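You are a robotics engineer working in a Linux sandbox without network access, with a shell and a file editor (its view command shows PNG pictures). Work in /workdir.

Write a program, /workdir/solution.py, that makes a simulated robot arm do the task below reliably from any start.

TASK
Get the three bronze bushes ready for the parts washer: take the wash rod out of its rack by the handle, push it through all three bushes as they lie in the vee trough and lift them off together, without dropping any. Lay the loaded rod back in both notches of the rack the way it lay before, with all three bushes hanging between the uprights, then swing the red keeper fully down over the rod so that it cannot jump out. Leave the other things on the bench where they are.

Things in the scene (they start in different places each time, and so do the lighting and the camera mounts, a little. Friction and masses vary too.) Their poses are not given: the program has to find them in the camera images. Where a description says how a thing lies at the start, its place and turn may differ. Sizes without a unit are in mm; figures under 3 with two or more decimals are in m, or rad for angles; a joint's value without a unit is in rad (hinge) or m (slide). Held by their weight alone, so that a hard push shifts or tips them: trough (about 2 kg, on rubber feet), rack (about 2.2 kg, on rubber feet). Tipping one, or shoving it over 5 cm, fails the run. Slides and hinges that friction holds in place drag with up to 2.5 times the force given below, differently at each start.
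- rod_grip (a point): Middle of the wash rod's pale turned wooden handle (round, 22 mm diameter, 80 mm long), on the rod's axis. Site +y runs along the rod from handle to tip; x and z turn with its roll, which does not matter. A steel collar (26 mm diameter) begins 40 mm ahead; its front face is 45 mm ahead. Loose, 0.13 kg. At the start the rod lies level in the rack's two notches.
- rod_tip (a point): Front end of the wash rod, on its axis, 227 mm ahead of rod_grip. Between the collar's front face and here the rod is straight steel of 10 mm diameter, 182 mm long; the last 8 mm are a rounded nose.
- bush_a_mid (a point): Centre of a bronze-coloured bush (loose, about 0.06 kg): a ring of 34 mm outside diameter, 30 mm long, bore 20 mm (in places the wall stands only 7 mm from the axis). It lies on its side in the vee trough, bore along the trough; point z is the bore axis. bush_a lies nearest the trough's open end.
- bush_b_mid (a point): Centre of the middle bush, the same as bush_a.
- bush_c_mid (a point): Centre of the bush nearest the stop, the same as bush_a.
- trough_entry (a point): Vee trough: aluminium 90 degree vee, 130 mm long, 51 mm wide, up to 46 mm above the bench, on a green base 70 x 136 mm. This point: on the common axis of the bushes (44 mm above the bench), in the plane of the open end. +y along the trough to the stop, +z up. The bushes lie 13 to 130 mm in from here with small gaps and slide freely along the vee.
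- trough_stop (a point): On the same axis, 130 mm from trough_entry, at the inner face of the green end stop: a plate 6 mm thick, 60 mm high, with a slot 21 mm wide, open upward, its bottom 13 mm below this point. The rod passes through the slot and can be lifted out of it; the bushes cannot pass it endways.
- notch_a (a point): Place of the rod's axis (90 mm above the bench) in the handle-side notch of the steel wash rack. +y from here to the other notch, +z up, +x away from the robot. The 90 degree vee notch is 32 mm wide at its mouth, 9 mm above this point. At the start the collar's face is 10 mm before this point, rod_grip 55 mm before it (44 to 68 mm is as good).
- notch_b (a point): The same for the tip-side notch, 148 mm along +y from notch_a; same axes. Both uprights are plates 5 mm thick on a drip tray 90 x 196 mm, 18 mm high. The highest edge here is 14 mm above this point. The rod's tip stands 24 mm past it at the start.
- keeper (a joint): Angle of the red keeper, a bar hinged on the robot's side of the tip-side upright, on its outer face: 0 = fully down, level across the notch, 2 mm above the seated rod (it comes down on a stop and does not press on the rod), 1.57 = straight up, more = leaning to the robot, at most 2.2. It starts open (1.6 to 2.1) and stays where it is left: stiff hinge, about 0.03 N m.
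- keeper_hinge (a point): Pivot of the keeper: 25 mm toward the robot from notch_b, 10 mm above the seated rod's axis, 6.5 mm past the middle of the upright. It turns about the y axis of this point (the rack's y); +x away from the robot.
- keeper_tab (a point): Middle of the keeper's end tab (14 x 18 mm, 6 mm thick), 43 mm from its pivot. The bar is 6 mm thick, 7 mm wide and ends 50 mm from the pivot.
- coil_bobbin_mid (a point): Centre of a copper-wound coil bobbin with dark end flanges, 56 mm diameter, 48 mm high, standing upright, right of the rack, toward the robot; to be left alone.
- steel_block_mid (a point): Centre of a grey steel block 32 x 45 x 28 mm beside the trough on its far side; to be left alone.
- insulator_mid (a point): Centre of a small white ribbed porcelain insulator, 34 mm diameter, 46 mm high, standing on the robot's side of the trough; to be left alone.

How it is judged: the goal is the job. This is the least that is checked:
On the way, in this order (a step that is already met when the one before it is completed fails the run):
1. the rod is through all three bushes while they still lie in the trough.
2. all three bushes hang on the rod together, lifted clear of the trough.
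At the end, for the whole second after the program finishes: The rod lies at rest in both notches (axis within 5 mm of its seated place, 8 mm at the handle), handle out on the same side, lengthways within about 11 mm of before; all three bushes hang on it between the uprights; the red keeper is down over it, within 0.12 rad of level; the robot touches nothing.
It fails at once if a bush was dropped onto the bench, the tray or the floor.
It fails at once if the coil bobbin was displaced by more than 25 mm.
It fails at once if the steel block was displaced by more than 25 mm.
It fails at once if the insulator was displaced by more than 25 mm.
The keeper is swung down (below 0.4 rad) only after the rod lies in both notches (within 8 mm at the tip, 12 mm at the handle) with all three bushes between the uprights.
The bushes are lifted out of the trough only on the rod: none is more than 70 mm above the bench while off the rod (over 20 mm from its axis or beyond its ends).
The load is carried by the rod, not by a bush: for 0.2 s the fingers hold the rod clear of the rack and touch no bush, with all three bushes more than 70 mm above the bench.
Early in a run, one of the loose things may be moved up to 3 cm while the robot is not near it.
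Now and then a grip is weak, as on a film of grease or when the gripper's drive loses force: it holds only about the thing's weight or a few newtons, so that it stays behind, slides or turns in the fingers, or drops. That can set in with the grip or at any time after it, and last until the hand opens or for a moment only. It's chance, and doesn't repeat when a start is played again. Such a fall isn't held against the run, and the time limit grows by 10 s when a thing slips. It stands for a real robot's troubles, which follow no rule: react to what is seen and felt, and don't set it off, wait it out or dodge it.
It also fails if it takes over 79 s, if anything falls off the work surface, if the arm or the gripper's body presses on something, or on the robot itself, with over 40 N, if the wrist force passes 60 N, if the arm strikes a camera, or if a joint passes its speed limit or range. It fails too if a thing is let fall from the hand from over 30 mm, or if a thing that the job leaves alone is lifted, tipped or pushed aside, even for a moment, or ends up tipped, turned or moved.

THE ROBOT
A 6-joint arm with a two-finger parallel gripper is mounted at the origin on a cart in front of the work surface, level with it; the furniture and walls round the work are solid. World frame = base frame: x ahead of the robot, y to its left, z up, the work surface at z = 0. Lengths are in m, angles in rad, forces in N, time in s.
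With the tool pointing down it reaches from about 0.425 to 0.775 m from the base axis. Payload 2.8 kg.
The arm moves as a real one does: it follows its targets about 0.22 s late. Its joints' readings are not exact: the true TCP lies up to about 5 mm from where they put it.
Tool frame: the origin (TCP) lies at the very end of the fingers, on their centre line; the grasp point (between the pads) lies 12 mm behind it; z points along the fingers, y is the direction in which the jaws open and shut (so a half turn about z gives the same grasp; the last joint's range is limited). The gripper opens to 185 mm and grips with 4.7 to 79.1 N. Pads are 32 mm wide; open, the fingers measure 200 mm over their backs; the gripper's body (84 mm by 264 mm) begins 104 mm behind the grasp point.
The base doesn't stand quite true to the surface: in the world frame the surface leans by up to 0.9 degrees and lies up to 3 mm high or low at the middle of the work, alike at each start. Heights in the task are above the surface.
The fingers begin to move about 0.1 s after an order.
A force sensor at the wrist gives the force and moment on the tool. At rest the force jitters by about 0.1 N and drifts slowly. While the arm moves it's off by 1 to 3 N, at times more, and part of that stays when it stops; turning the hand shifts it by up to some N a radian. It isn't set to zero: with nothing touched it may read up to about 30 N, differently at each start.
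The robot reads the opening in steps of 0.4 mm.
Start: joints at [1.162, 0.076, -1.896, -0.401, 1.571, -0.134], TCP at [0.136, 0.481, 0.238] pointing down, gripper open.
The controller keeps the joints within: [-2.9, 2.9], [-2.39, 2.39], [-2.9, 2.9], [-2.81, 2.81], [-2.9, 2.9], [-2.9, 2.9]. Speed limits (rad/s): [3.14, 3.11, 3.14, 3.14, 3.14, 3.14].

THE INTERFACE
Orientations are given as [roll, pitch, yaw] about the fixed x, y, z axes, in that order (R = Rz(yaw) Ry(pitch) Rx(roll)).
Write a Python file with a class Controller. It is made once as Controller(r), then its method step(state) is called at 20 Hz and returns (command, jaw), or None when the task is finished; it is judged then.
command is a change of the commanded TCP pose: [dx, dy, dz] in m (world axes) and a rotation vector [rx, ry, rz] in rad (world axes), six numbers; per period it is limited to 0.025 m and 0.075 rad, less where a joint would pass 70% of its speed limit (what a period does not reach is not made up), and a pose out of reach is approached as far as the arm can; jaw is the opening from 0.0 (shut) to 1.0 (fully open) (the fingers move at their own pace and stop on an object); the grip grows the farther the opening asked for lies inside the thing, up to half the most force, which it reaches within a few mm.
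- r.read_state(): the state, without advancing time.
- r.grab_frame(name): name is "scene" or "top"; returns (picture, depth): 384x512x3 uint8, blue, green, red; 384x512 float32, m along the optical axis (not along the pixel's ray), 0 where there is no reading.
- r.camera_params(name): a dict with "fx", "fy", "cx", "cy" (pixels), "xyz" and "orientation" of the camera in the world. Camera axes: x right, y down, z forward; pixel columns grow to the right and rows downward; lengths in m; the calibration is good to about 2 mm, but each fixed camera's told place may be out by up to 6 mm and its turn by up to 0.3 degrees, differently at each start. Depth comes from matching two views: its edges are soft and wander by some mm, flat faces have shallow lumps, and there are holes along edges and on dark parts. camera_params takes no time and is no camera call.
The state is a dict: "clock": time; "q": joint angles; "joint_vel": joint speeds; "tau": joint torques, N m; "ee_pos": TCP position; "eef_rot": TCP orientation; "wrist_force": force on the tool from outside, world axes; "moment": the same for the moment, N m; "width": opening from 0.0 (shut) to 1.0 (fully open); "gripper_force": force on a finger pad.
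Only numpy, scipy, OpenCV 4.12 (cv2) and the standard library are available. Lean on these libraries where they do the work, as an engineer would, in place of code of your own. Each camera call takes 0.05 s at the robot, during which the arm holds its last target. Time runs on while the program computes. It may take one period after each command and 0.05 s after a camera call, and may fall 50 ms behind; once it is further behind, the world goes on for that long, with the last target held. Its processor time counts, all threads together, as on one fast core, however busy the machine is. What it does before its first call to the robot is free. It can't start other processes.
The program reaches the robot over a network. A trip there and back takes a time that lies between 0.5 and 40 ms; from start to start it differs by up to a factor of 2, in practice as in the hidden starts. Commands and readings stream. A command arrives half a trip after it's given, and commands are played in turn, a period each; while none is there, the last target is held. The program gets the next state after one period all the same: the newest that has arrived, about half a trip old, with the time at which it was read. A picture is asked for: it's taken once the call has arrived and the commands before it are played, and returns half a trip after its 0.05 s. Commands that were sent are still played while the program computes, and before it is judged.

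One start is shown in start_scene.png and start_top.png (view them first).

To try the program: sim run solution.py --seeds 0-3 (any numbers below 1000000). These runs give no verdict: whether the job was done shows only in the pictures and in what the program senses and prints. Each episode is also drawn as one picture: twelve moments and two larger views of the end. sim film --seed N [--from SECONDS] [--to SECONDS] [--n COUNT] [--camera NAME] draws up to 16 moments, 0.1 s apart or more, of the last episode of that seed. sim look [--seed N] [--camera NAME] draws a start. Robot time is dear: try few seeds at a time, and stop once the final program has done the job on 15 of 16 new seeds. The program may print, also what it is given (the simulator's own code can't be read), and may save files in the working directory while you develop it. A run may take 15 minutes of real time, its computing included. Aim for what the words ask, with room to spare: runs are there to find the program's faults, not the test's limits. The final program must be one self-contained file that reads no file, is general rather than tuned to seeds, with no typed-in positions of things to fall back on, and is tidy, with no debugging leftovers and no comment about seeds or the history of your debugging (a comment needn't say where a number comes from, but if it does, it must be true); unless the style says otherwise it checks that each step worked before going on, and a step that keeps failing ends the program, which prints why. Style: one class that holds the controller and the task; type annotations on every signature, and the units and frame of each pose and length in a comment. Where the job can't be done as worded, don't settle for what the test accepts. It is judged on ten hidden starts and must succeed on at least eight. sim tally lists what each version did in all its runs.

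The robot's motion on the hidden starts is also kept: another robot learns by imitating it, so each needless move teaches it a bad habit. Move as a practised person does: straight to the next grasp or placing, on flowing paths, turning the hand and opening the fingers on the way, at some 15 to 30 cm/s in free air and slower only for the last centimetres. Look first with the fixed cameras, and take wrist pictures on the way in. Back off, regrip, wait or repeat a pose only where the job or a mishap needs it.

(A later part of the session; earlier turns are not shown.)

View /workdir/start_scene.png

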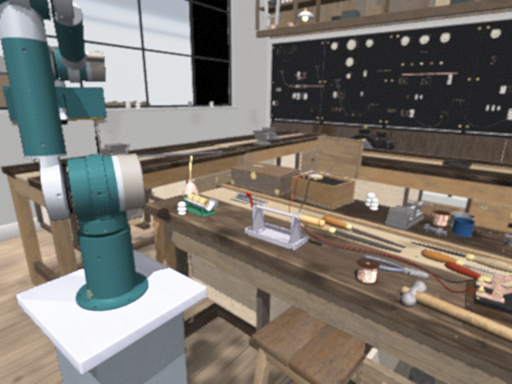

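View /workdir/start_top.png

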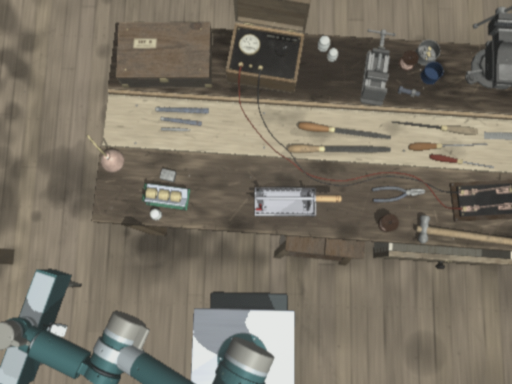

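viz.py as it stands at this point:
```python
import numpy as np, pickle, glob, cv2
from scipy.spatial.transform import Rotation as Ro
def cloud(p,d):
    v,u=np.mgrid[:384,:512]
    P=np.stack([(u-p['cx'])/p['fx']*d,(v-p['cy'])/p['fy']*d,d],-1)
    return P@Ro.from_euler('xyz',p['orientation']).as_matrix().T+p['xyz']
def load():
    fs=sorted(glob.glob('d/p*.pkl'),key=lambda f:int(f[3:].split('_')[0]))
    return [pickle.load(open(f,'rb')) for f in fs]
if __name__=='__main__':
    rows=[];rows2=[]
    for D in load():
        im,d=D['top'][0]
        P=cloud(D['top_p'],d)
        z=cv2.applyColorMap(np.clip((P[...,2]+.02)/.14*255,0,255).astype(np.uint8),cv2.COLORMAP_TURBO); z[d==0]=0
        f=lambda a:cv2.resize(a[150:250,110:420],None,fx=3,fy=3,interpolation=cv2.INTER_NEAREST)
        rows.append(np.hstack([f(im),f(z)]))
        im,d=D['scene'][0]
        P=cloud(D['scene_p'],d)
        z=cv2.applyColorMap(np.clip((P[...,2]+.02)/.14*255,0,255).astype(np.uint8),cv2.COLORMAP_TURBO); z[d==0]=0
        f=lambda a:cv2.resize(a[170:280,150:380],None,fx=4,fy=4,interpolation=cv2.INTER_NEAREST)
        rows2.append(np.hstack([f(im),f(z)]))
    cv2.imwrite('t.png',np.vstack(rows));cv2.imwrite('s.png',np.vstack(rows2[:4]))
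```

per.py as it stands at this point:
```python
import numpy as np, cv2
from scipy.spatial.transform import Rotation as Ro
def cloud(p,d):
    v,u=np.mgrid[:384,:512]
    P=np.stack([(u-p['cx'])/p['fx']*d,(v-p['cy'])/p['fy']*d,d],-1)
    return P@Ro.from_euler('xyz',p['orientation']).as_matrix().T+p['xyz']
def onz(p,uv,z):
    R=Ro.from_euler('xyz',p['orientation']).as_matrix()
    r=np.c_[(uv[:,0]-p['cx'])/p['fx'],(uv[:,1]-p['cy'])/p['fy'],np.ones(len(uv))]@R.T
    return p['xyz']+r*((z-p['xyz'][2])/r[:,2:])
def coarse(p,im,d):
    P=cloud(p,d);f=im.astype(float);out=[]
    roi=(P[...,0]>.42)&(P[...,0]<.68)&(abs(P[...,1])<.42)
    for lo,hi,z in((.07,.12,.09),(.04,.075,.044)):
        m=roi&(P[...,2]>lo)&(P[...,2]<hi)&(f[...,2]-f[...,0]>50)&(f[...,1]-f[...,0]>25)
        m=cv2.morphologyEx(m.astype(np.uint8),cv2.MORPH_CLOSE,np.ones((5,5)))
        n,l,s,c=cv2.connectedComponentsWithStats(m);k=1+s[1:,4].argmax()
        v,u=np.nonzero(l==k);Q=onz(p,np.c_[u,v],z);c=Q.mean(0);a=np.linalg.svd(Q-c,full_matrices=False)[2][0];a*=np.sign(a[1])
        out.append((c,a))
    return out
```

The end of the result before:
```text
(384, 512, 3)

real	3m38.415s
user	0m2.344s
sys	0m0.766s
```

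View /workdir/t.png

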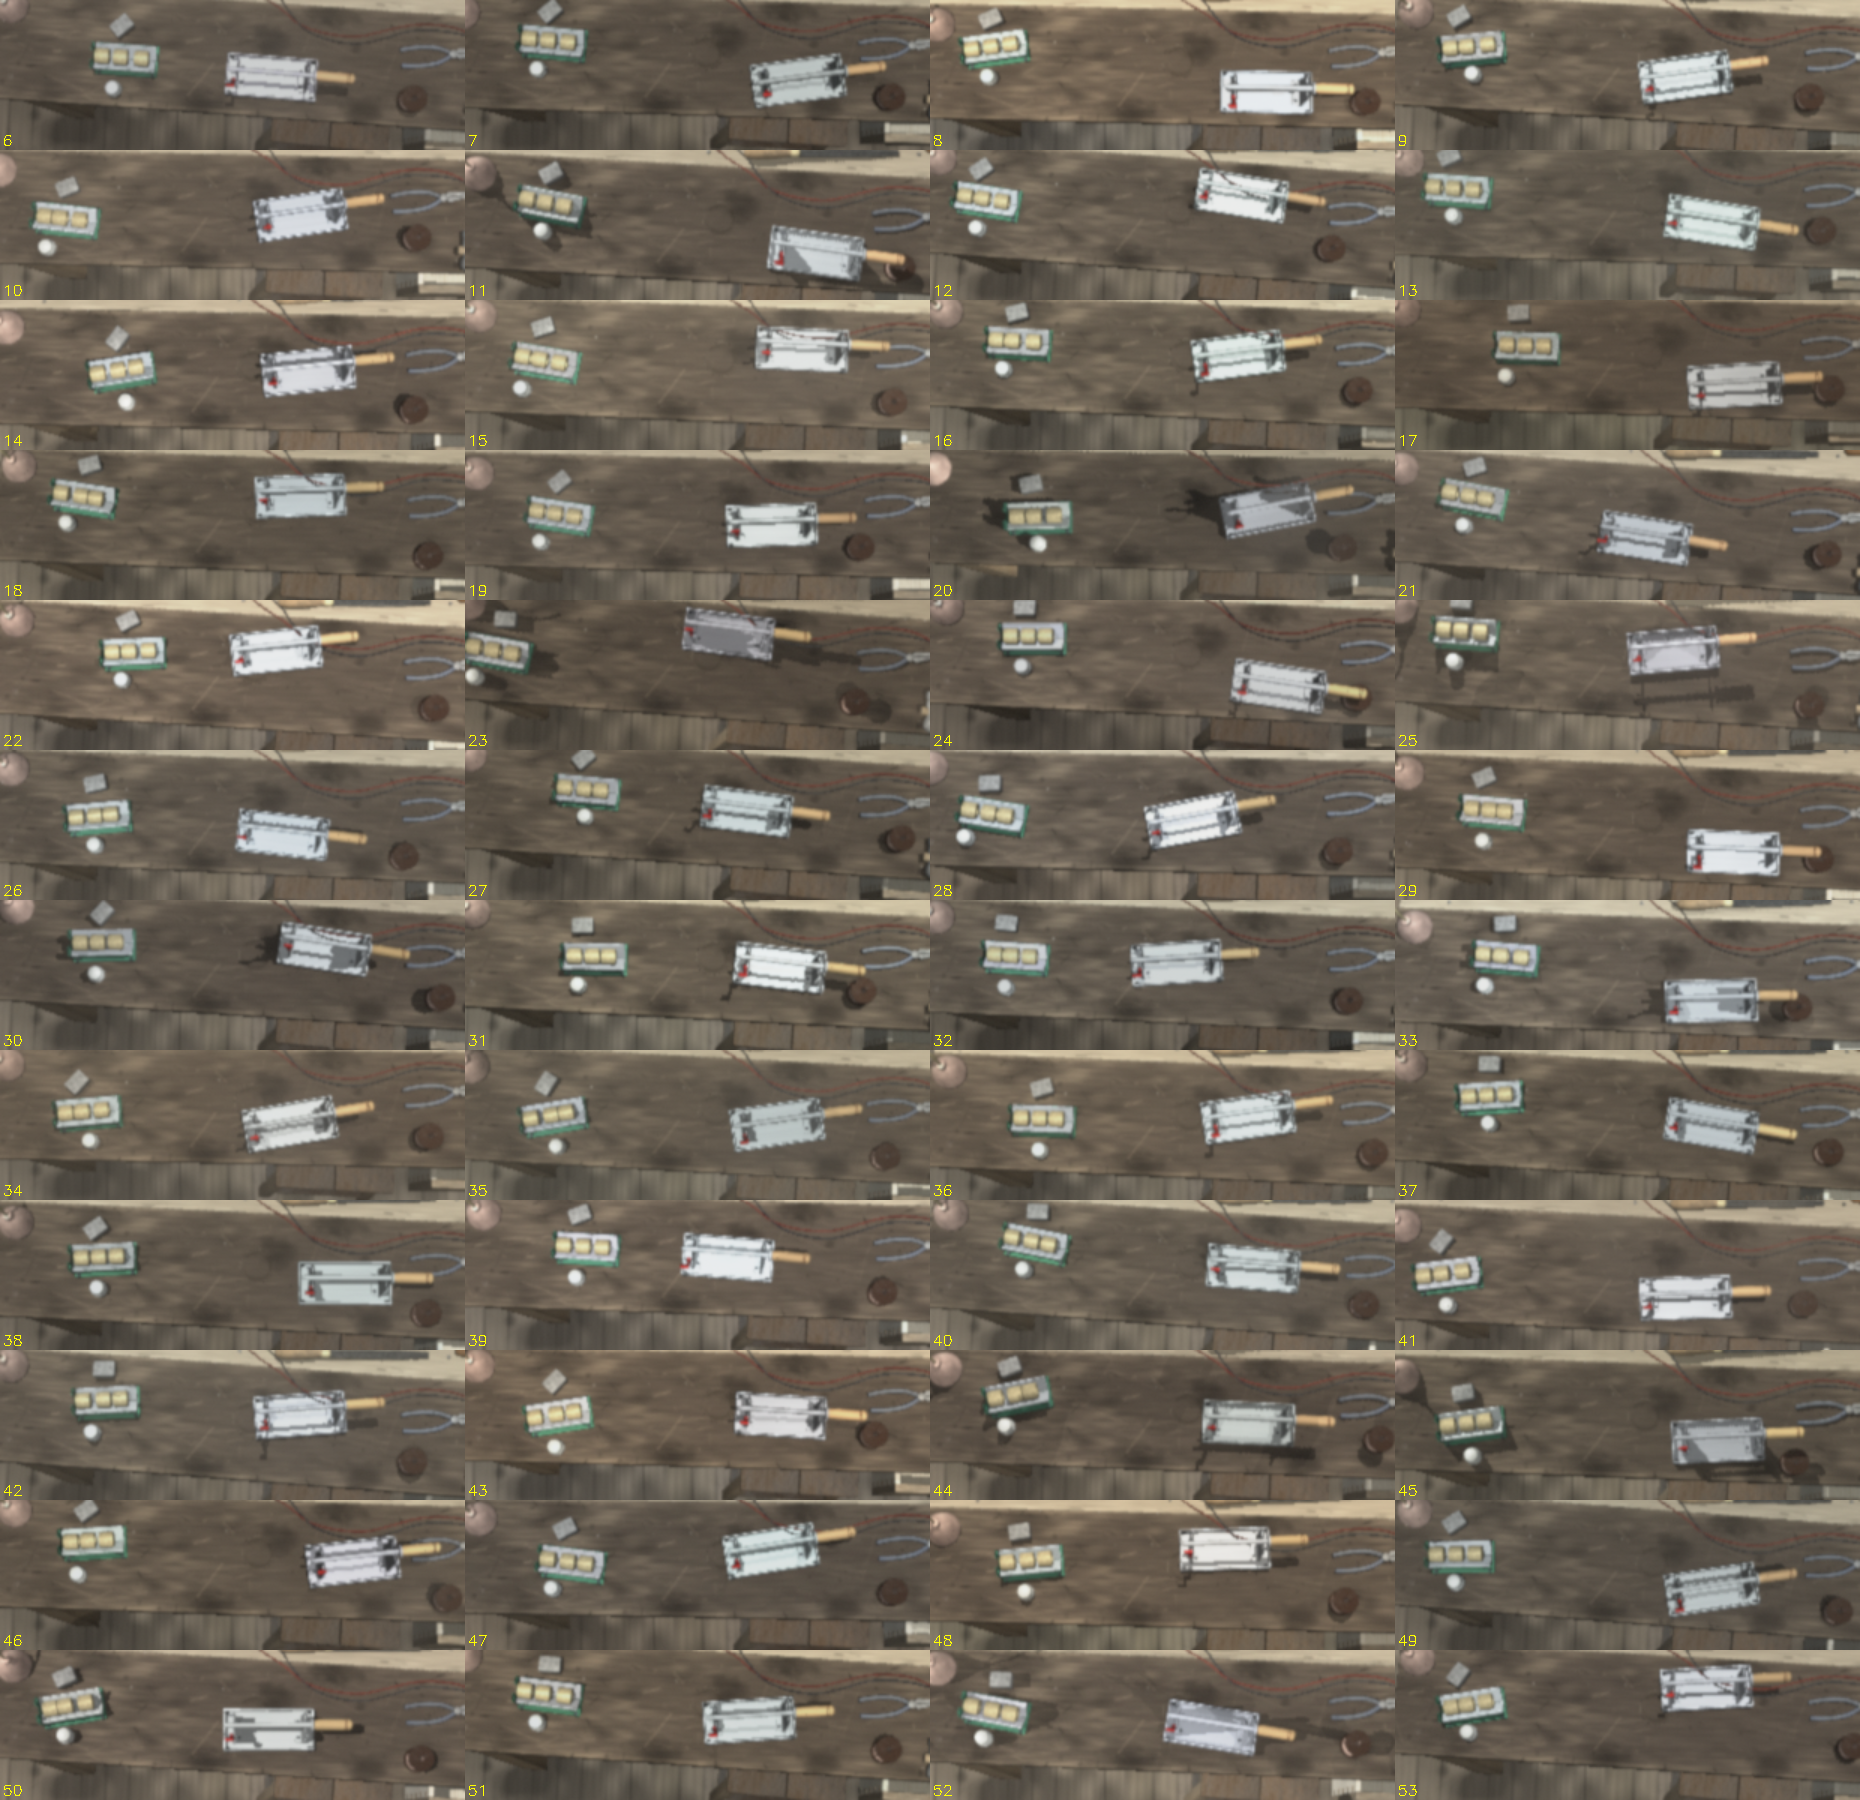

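```bash
cd /workdir; cat > a3.py <<'E'
from viz import *
from per import coarse
np.set_printoptions(precision=4,suppress=True,linewidth=200)
def plot(P,C,i,j,lim,sc=3):
    im=np.full((int((lim[3]-lim[2])*sc),int((lim[1]-lim[0])*sc),3),60,np.uint8)
    for g in range(-400,400,20):
        cv2.line(im,(int((g-lim[0])*sc),0),(int((g-lim[0])*sc),2000),(0,0,0) if g%100 else (0,120,120));cv2.line(im,(0,int((lim[3]-g)*sc)),(2000,int((lim[3]-g)*sc)),(0,0,0) if g%100 else (0,120,120))
    for p,c in zip(P*1e3,C):cv2.circle(im,(int((p[i]-lim[0])*sc),int((lim[3]-p[j])*sc)),2,tuple(int(x) for x in c),-1)
    return im
out=[]
D=pickle.load(open('d/m_27369.pkl','rb'))
PP=[];CC=[]
for n in('down','grip','over'):
  s=D['sh'][n]
  for c in('scene','top'):
    P=cloud(D['cp'][c],s[c][1]);R=Ro.from_euler('xyz',s['st']['eef_rot']).as_matrix()
    Q=(P-s['st']['ee_pos'])@R*[1,1,-1];m=(abs(Q[...,0])<.13)&(abs(Q[...,1])<.16)&(Q[...,2]>-.01)&(Q[...,2]<.25)&(s[c][1]>0)
    PP.append(Q[m]);CC.append(s[c][0][m])
    if c=='top':
        w=m&(s[c][0].min(-1)>170)&(Q[...,2]>.15);print(np.median(Q[w][:,2]),np.percentile(Q[w][:,:2],[1,99],axis=0).ravel())
PP=np.vstack(PP);CC=np.vstack(CC)
a=np.hstack([plot(PP,CC,0,2,(-140,140,-20,260)),plot(PP,CC,1,2,(-160,160,-20,260))])
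o=[]
for D in load()[1:4]:
    (h,ax),_=coarse(D['top_p'],*D['top'][0]);B=np.c_[np.cross(ax,[0,0,1]),ax,[0,0,1]]
    d=np.array([f[1] for f in D['scene']]);d=np.where(d.min(0)>0,d.mean(0),0);P=cloud(D['scene_p'],d);Q=(P-h*[1,1,0]-ax*.055)@B
    m=(abs(Q[...,0])<.08)&(abs(Q[...,1]-.15)<.03)&(Q[...,2]<.17)
    o.append(plot(Q[m],D['scene'][0][0][m],0,2,(-100,100,0,170)))
cv2.imwrite('t.png',np.vstack([a,np.hstack(o)]))
E
python3 a3.py; sim film --seed 0 --from 15 --to 15.7 --n 1 --camera scene
```

View /workdir/t.png

```text
0.227039697760225 [-0.03   -0.1211  0.0207  0.1288]
0.22811399865397974 [-0.0249 -0.1211  0.021   0.1294]
0.225712485152396 [-0.0223  0.0544  0.0221  0.1329]
picture: /workdir/pics/part_0_0.png
```

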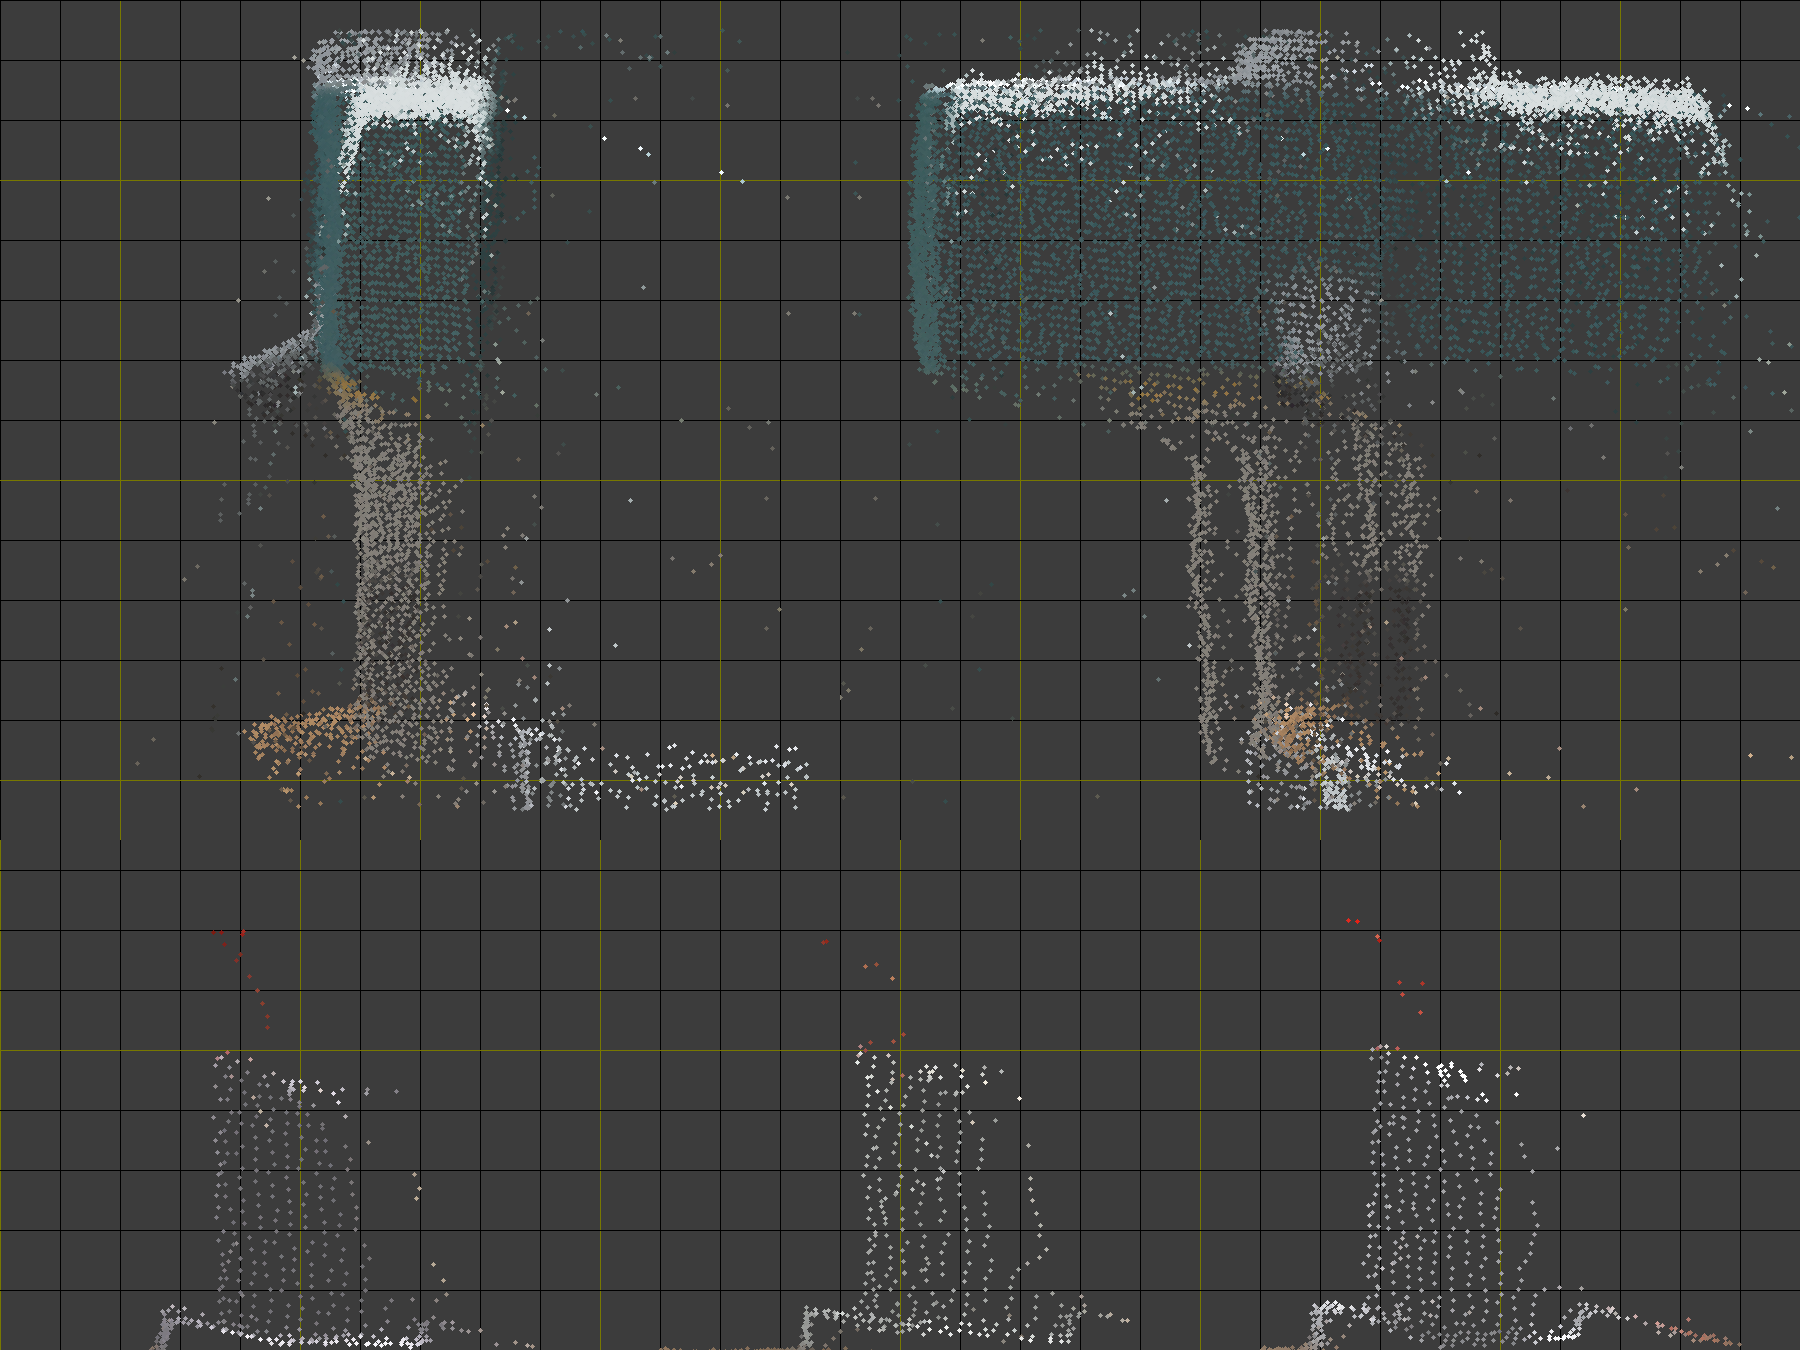

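```bash
cd /workdir; python3 - <<'E'
import cv2,numpy as np
from viz import *
a=cv2.imread('pics/part_0_0.png');print(a.shape)
a=cv2.imread('pics/film_8_0.png');b=cv2.imread('pics/film_8_1.png')
f=lambda x:cv2.resize(np.clip(x*1.7,0,255).astype(np.uint8),None,fx=6,fy=6,interpolation=cv2.INTER_CUBIC)
cv2.imwrite('t.png',np.vstack([f(a[850:970,800:1050]),f(b[850:970,780:1030])]))
E
```

View /workdir/t.png

```text
(450, 1200, 3)
```

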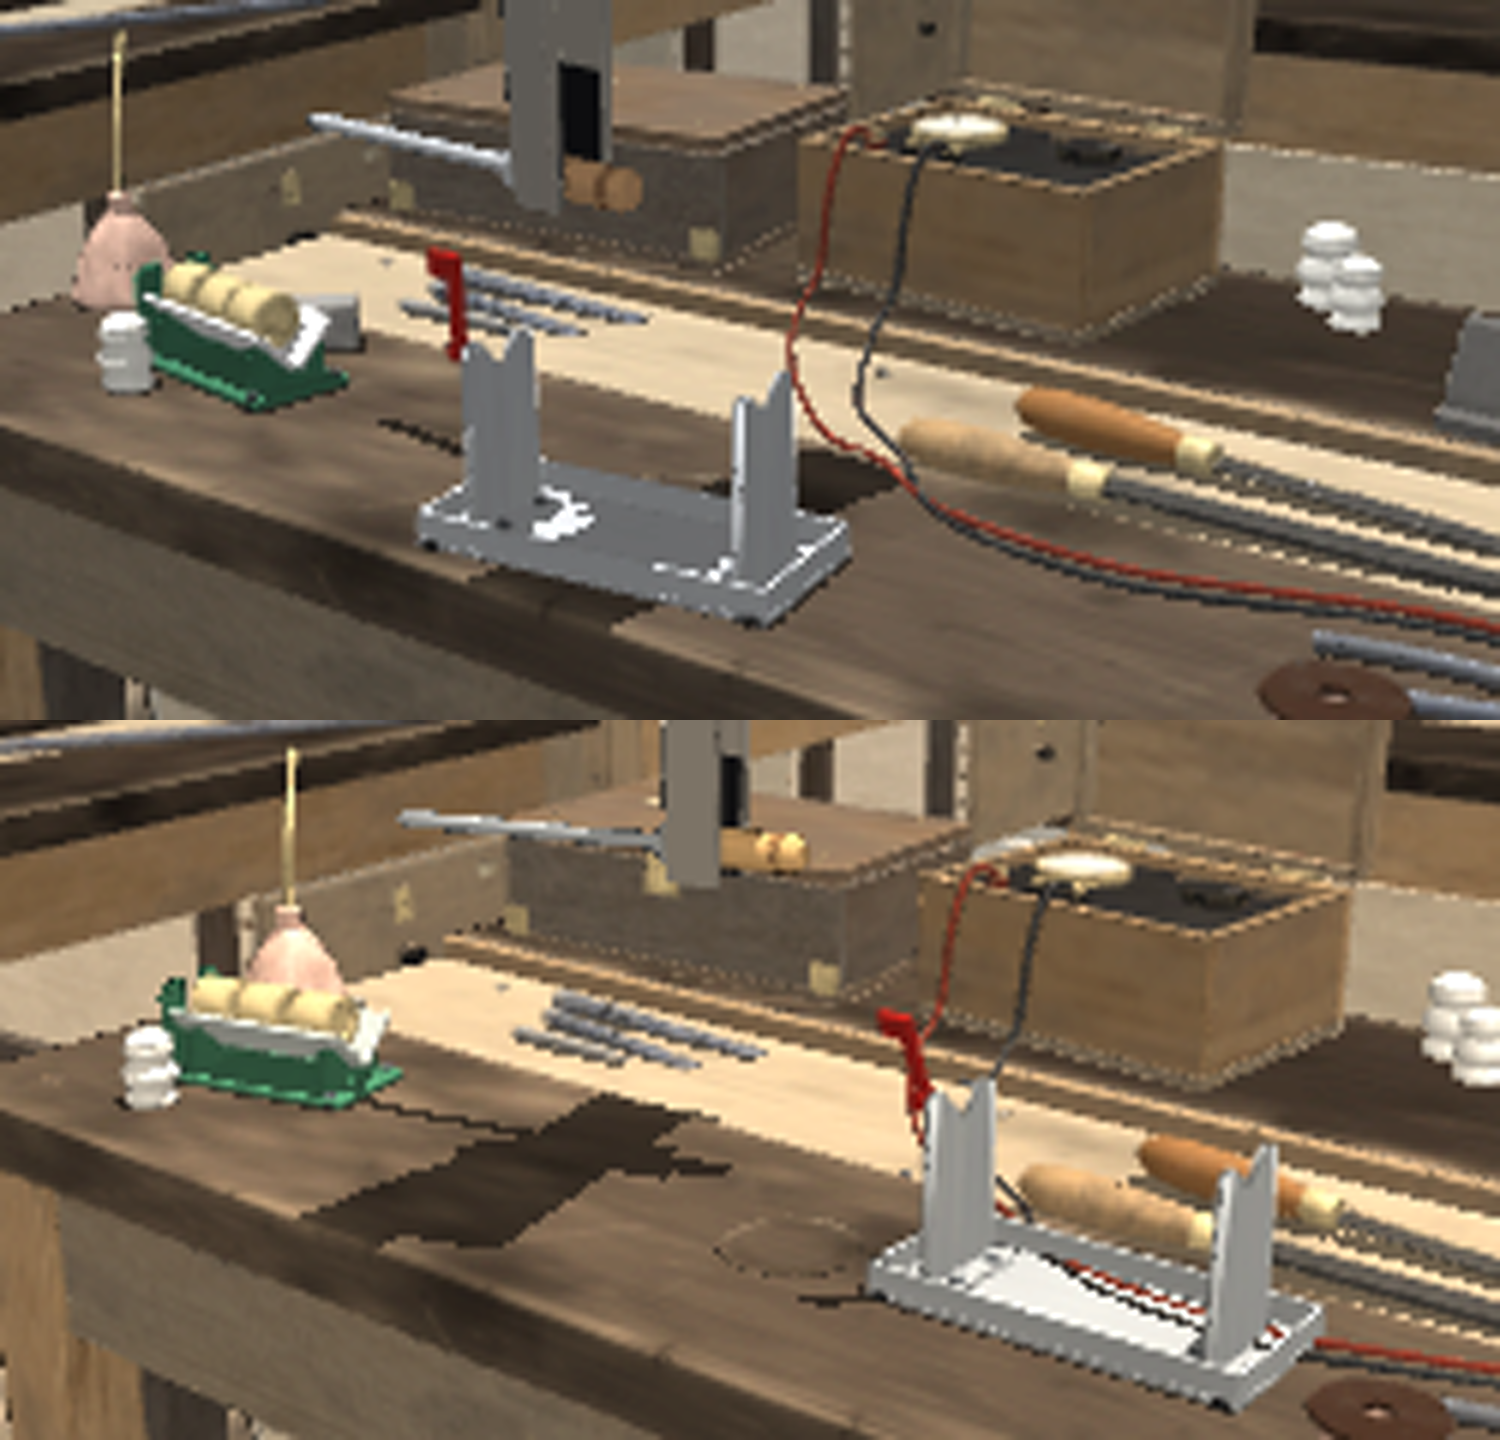

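```bash
cd /workdir; cat > a4.py <<'E'
from viz import *
from per import *
from scipy.ndimage import gaussian_filter1d as gf
np.set_printoptions(precision=1,suppress=True,linewidth=200)
Z=np.array([0,0,1.])
def samp(p,img,P):
    Q=(P-p['xyz'])@Ro.from_euler('xyz',p['orientation']).as_matrix()
    return cv2.remap(img,(p['cx']+p['fx']*Q[...,0]/Q[...,2]).astype('f4'),(p['cy']+p['fy']*Q[...,1]/Q[...,2]).astype('f4'),cv2.INTER_CUBIC)
def band(p,img,a,b,n,half,reach=.008,sl=.01):
    st=.0005;K=int(np.linalg.norm(b-a)/.002)+1;t=np.linspace(0,1,K);N=int((half+reach+sl+.005)/st);u=np.arange(-N,N+1)*st
    S=samp(p,img,a+t[:,None,None]*(b-a)+u[None,:,None]*n);G=gf(S,1.5,axis=1,order=1)
    sl=np.arange(-sl,sl+1e-9,.00025);h=int(half/st);r=int(reach/st);best=None
    for s in sl:
        sh=np.round((t-.5)*2*s/st).astype(int);idx=np.clip(np.arange(2*N+1)[None]+sh[:,None],0,2*N)
        g=np.take_along_axis(G,idx,1).mean(0);sc=g[N-r-h:N+r-h+1]-g[N-r+h:N+r+h+1];k=sc.argmax()
        if best is None or sc[k]>best[0]:best=(sc[k],s,k-r+N,g)
    sc,s,k,g=best
    def pk(g,k):
        w=g[k-6:k+7];j=k-6+w.argmax();w=g[j-4:j+5];w=np.maximum(w-w.max()*.75,0);return j+(w@np.arange(-4,5))/max(w.sum(),1e-9)
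    l,rr=pk(g,k-h),pk(-g,k+h);c=((l+rr)/2-N)*st
    return a+(c-s)*n,b+(c+s)*n,(rr-l)*st,sc
if __name__=='__main__':
  p=dict(load()[0]['top_p']);p['xyz']=np.array([.265,-.02,1.635]);p['orientation']=[-2.98,0,-1.585]
  T=[];Rk=[]
  for s in range(6,54):
    im=cv2.imread(f'lk/{s}.png');f=im.astype('f4');B,G,R=f[...,0],f[...,1],f[...,2]
    res=[]
    for (v0,v1,u0,u1),z in(((152,240,90,230),.044),((158,240,300,405),.09)):
        m=np.zeros(B.shape,'u1');m[v0:v1,u0:u1]=((R-B>.26*R)&(R>135)&(G-B>.14*R))[v0:v1,u0:u1]
        m=cv2.morphologyEx(m,cv2.MORPH_CLOSE,np.ones((3,5)));n,l,st,c=cv2.connectedComponentsWithStats(m)
        k=1+np.argmax(st[1:,4]*(st[1:,2]<45)*(st[1:,3]>5));v,u=np.nonzero(l==k);Q=onz(p,np.c_[u,v],z);c=Q.mean(0);a=np.linalg.svd(Q-c,full_matrices=False)[2][0];res.append((c,a*np.sign(a[1])))
    c,a=res[0];n=np.cross(a,Z);o=[]
    Y=(R+G)/2-B;sat=Y/(R+G+B)*300
    rep=lambda r,c,n,L:[((r[0]+r[1])/2-c)@n*1e3,np.degrees((r[1]-r[0])@n/L),r[2]*1e3]
    o+=rep(band(p,Y,c-a*.048,c+a*.048,n,.017),c,n,.096)
    o+=rep(band(p,np.log(G/B),c-a*.048,c+a*.048,n,.017),c,n,.096)
    o+=rep(band(p,R,c-a*.062,c+a*.048,n,.0255),c,n,.11)
    o+=rep(band(p,np.log(R),c-a*.062,c+a*.048,n,.0255),c,n,.11)
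    T.append(o)
    c,a=res[1];n=np.cross(a,Z);o=[]
    o+=rep(band(p,R-B,c-a*.033,c+a*.033,n,.011),c,n,.066)
    o+=rep(band(p,R,c-a*.033,c+a*.033,n,.011),c,n,.066)
    for ch in(B,np.log(B),np.log(B/R)):
        r=band(p,ch,c+a*.04-.075*Z,c+a*.22-.075*Z,n,.045,.012,.012);k=(r[1]-r[0])@n/.18
        o+=[(r[0]-c)@n*1e3-40*k,np.degrees(k),r[2]*1e3]
    Rk.append(o)
  for T in(np.array(T),np.array(Rk)):
    d=T.reshape(48,-1,3).copy();d[...,:2]-=d[:,2:3,:2]
    print(d.reshape(48,-1)[::2]);print(np.median(d,0).ravel());print((1.48*np.median(abs(d-np.median(d,0)),0)).ravel().round(2).tolist())
E
python3 a4.py
```

```text
Traceback (most recent call last):
  File "/workdir/a4.py", line 31, in <module>
    k=1+np.argmax(st[1:,4]*(st[1:,2]<45)*(st[1:,3]>5));v,u=np.nonzero(l==k);Q=onz(p,np.c_[u,v],z);c=Q.mean(0);a=np.linalg.svd(Q-c,full_matrices=False)[2][0];res.append((c,a*np.sign(a[1])))
        ~~~~~~~~~^^^^^^^^^^^^^^^^^^^^^^^^^^^^^^^^^^^^^
ValueError: attempt to get argmax of an empty sequence
```

```bash
cd /workdir; sed -i 's/(R-B>.26\*R)&(R>135)&(G-B>.14\*R)/(R-B>.26*R)\&(R>1.45*np.median(R[170:215,200:400]))\&(G-B>.14*R)/' a4.py; python3 a4.py; python3 -c "
import cv2,numpy as np
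cv2.imwrite('t.png',np.vstack([cv2.resize(cv2.imread(f'lk/{s}.png')[150:250,90:410],None,fx=4,fy=4,interpolation=cv2.INTER_CUBIC) for s in (20,23,30,45)]))"
```

View /workdir/t.png

```text
Traceback (most recent call last):
  File "/workdir/a4.py", line 31, in <module>
    k=1+np.argmax(st[1:,4]*(st[1:,2]<45)*(st[1:,3]>5));v,u=np.nonzero(l==k);Q=onz(p,np.c_[u,v],z);c=Q.mean(0);a=np.linalg.svd(Q-c,full_matrices=False)[2][0];res.append((c,a*np.sign(a[1])))
        ~~~~~~~~~^^^^^^^^^^^^^^^^^^^^^^^^^^^^^^^^^^^^^
ValueError: attempt to get argmax of an empty sequence
```

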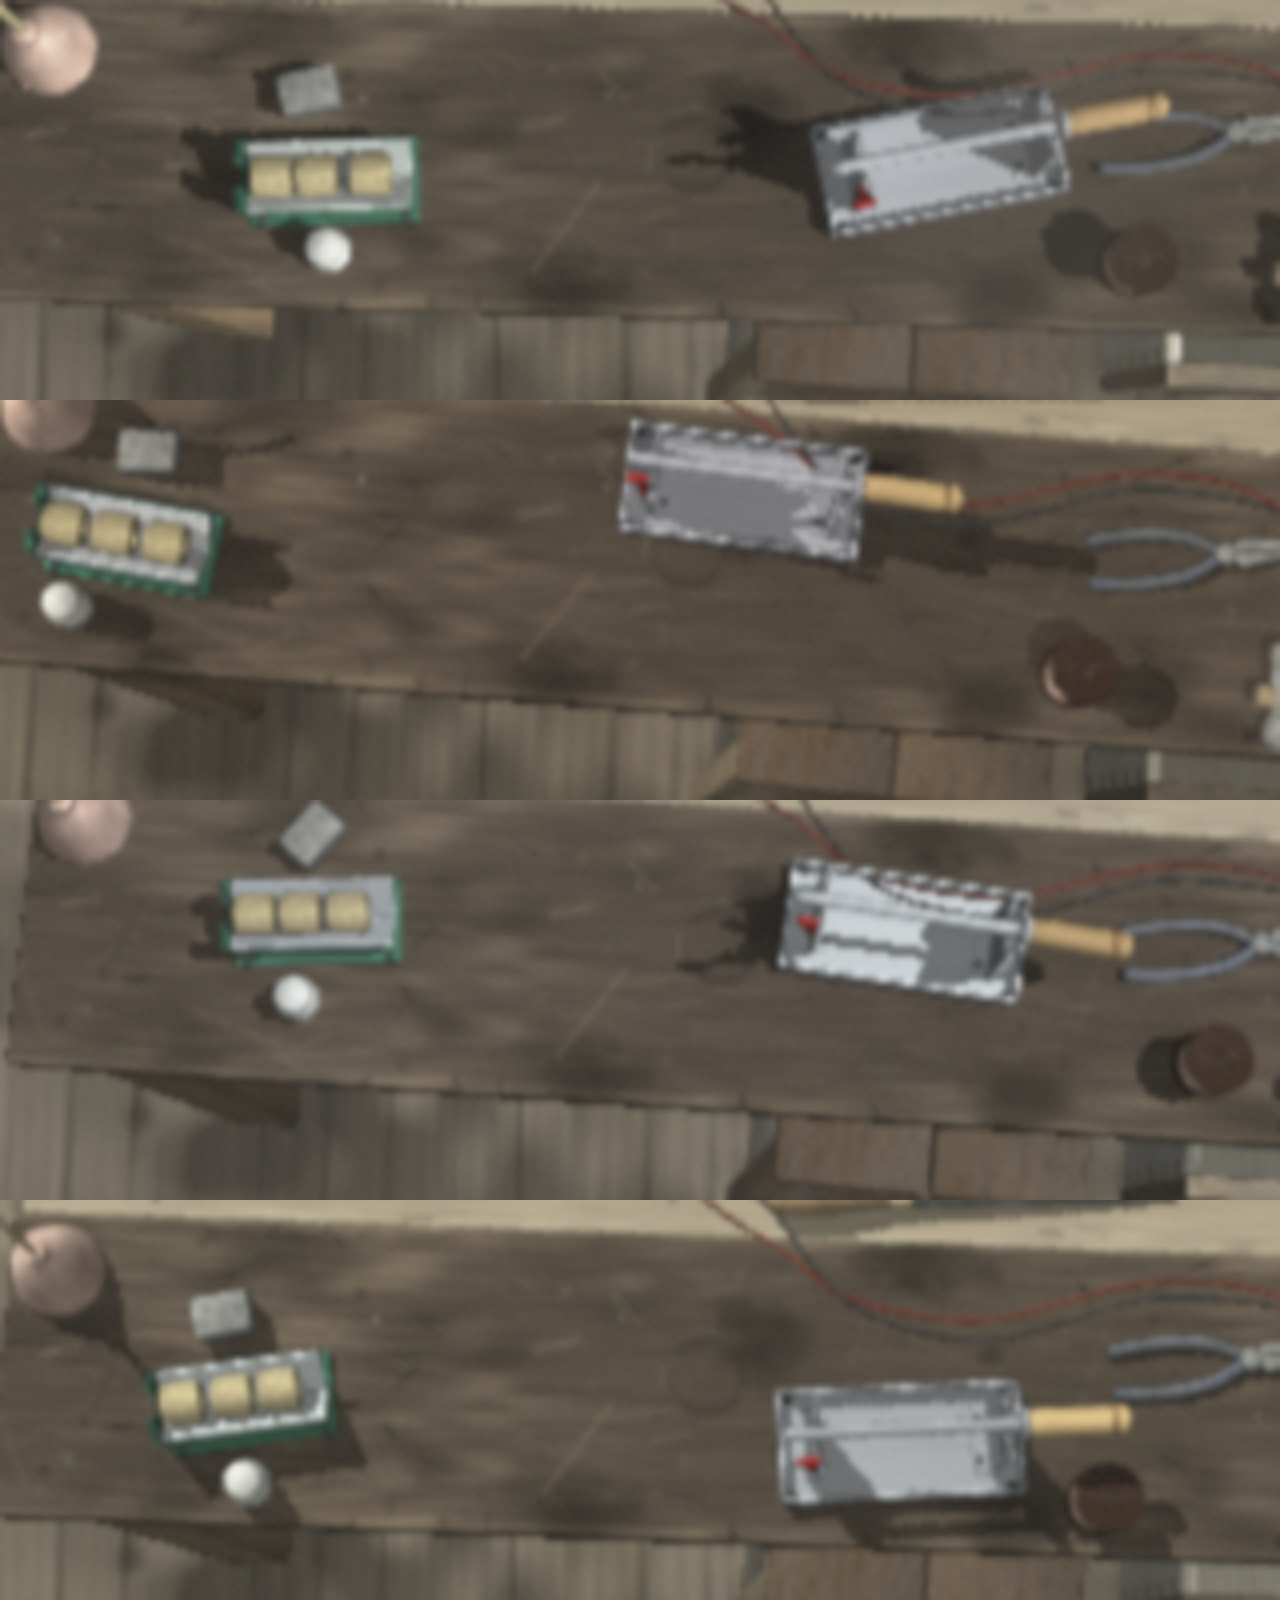

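```bash
cd /workdir; sed -i "s/f=im.astype('f4');B,G,R/f=im.astype('f4');f=(f\/np.median(f[170:215,150:400].reshape(-1,3),0)*[76,88,100]).astype('f4');B,G,R/; s/(R-B>.26\*R)/(R-B>.24*R)/" a4.py; python3 a4.py
```

```text
[[ 0.7  0.6 31.3  0.5  0.6 31.5  0.   0.  55.6 -0.8  1.  55.9]
 [ 0.5 -0.5 31.2  0.1 -0.2 30.9  0.   0.  55.7 -1.1 -1.3 55.3]
 [ 0.4  1.3 31.2  0.2  0.7 30.9  0.   0.  56.  -0.8  0.8 55.9]
 [ 0.7 -0.  30.3  0.5 -0.  29.8  0.   0.  55.4 -0.7  0.  55.6]
 [ 0.8 -0.6 32.3  0.6 -0.6 32.3  0.   0.  56.5 -0.8  0.  56.1]
 [ 1.  -0.5 30.9  0.7 -0.5 31.2  0.   0.  55.6 -7.2 -3.1 44.7]
 [ 0.4 -1.1 31.   0.1 -1.1 30.9  0.   0.  55.8 -0.5 -1.  55.9]
 [-6.8 -1.3 31.9 -6.9 -0.7 32.7  0.   0.  44.5  0.5 -0.3 45.3]
 [ 0.1  0.4 30.9 -0.1  0.1 30.8  0.   0.  55.6 -0.6  0.5 55.8]
 [ 0.8 -0.1 31.   0.5 -0.1 31.5  0.   0.  55.3 -2.3 -0.3 54.7]
 [ 0.6 -0.5 30.7  0.4 -0.5 30.8  0.   0.  55.8 -0.4 -0.5 56.1]
 [ 1.7  1.  31.6  1.5  0.7 31.5  0.   0.  55.3 -6.6  1.  45. ]
 [ 0.6 -2.2 31.6  0.3 -2.2 31.5  0.   0.  55.1 -1.6 -2.3 55.2]
 [ 0.4  0.4 30.3  0.4  0.4 30.4  0.   0.  55.6 -0.6 -0.  56.2]
 [ 1.3 -0.4 31.3  1.  -0.4 31.2  0.   0.  56.  -1.4 -0.5 55.3]
 [ 1.2  1.  31.3  1.   1.  31.2  0.   0.  55.4 -1.5  2.1 55. ]
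 [ 1.3  0.4 31.4  1.   0.4 31.4  0.   0.  55.6 -1.   0.8 55. ]
 [ 0.8 -0.8 31.4  0.6 -0.8 31.2  0.   0.  55.7 -0.6  0.3 55.5]
 [ 1.1  0.4 31.3  0.9  0.4 31.7  0.   0.  55.6 -1.2  1.  55.5]
 [ 7.   0.7 33.6  6.9 -0.2 34.2  0.   0.  45.  -0.7  0.  46.7]
 [ 1.  -0.4 31.3  0.9 -0.4 31.5  0.   0.  56.5 -1.2  1.  56. ]
 [ 1.4 -0.1 31.9  1.2 -0.4 32.   0.   0.  55.2 -6.2 -0.5 45.5]
 [ 1.6  0.2 31.5  1.4 -0.4 31.5  0.   0.  55.6 -1.5 -0.  54.8]
 [-6.2  0.  32.1 -6.4 -0.6 32.3  0.   0.  44.4  0.7  0.  44.7]]
[ 0.9 -0.  31.3  0.7 -0.1 31.4  0.   0.  55.6 -1.   0.  55.3]
[0.57, 0.66, 0.48, 0.52, 0.69, 0.71, 0.0, 0.0, 0.42, 0.6, 0.77, 0.92]
[[-1.   0.1 20.4 -0.7  0.1 18.6  0.   0.  92.1 -0.3  0.  93.6 -2.5  0.2 95.2]
 [ 0.8 -0.5 22.2  0.8 -1.  20.8  0.   0.  91.1 -0.3  0.  93.2 -3.   0.8 95. ]
 [-1.4  0.  20.6 -1.4  0.9 19.4  0.   0.  91.5 -0.9  0.3 93.6 -0.9 -0.  95.6]
 [-0.9 -0.4 19.4 -0.7 -0.4 18.1  0.   0.  91.7  0.1 -0.2 93.6 -1.7 -0.2 95.2]
 [ 2.   0.1 21.3  2.   0.1 20.1  0.   0.  93.7 -0.   0.  95.2  2.7 -0.5 94.8]
 [-0.9 -1.1 19.7 -0.3 -1.1 18.4  0.   0.  92.2 -0.9  0.3 93.9 -1.5 -0.3 94.9]
 [ 0.1 -0.1 20.9  0.3 -1.  19.2  0.   0.  91.9 -0.3  0.  94.  -2.7  0.5 95.6]
 [-2.7  0.2 19.2 -3.1  1.9 18.1  0.   0.  91.7 -1.5  0.8 93.4 -4.1  2.1 94.9]
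 [-1.   0.  21.  -1.1  0.  20.2  0.   0.  91.6 -0.3  0.  93.3 -1.7  0.  95.2]
 [-1.  -0.1 21.9 -0.9 -0.1 20.2  0.   0.  93.4 -0.2  0.  94.8 -2.9 -0.  94.9]
 [-0.  -0.1 20.6  0.1 -0.1 19.2  0.   0.  91.4  1.1 -0.6 93.2 -0.8  0.  95.6]
 [ 0.7 -0.9 20.8  1.4 -0.9 18.7  0.   0.  93.7 -1.3  0.5 95.2 -3.4  0.2 94.9]
 [-0.3  1.5 19.7  0.2 -0.2 18.   0.   0.  92.5 -0.2 -0.  94.2 -0.2  0.2 94.9]
 [-1.8 -0.5 20.3 -1.7 -0.5 18.8  0.   0.  91.4 -0.  -0.2 93.2 -2.2  0.3 95.5]
 [-1.3 -0.8 20.9 -1.2 -0.8 19.5  0.   0.  92.4 -0.7  0.2 94.1 -1.6 -0.2 95.1]
 [ 1.1  1.1 19.7  1.4  1.1 18.   0.   0.  92.4 -0.3  0.  94.1 -1.9 -0.3 94.6]
 [ 0.6  0.1 21.8  0.6  0.1 20.8  0.   0.  93.6  0.7 -0.3 94.7  1.4 -0.3 95.2]
 [-0.4  1.  21.3 -0.3  1.  19.8  0.   0.  93.1 -1.8  0.6 94.7 -3.4  0.5 95.2]
 [ 1.2  1.1 20.3  1.7  1.1 18.2  0.   0.  92.  -0.5 -0.  94.  -2.2 -0.3 94.8]
 [-1.7 -1.2 20.4 -0.8 -1.2 18.1  0.   0.  93.1 -0.3  0.  94.9 -4.4  0.6 95. ]
 [-0.   1.4 21.9 -0.3  1.8 19.7  0.   0.  92.7 -0.4  0.  94.5 -1.6 -0.3 94.8]
 [ 1.6  0.8 18.9  1.8  0.8 18.   0.   0.  92.6 -0.4  0.  94.9 -2.  -0.3 95.1]
 [-1.2  0.2 22.4 -1.2  0.2 21.6  0.   0.  90.8 -0.3  0.2 92.4 -1.2  0.3 95.5]
 [ 0.6  0.  21.8  0.6 -0.4 20.9  0.   0.  93.4 -0.4  0.2 95.1  1.1  0.2 95. ]]
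[-0.5  0.1 20.6 -0.4  0.1 19.   0.   0.  92.4 -0.3  0.  94.2 -2.  -0.  95.1]
[1.31, 0.78, 0.94, 1.3, 1.02, 1.2, 0.0, 0.0, 1.02, 0.17, 0.0, 0.82, 1.5, 0.47, 0.26]
```

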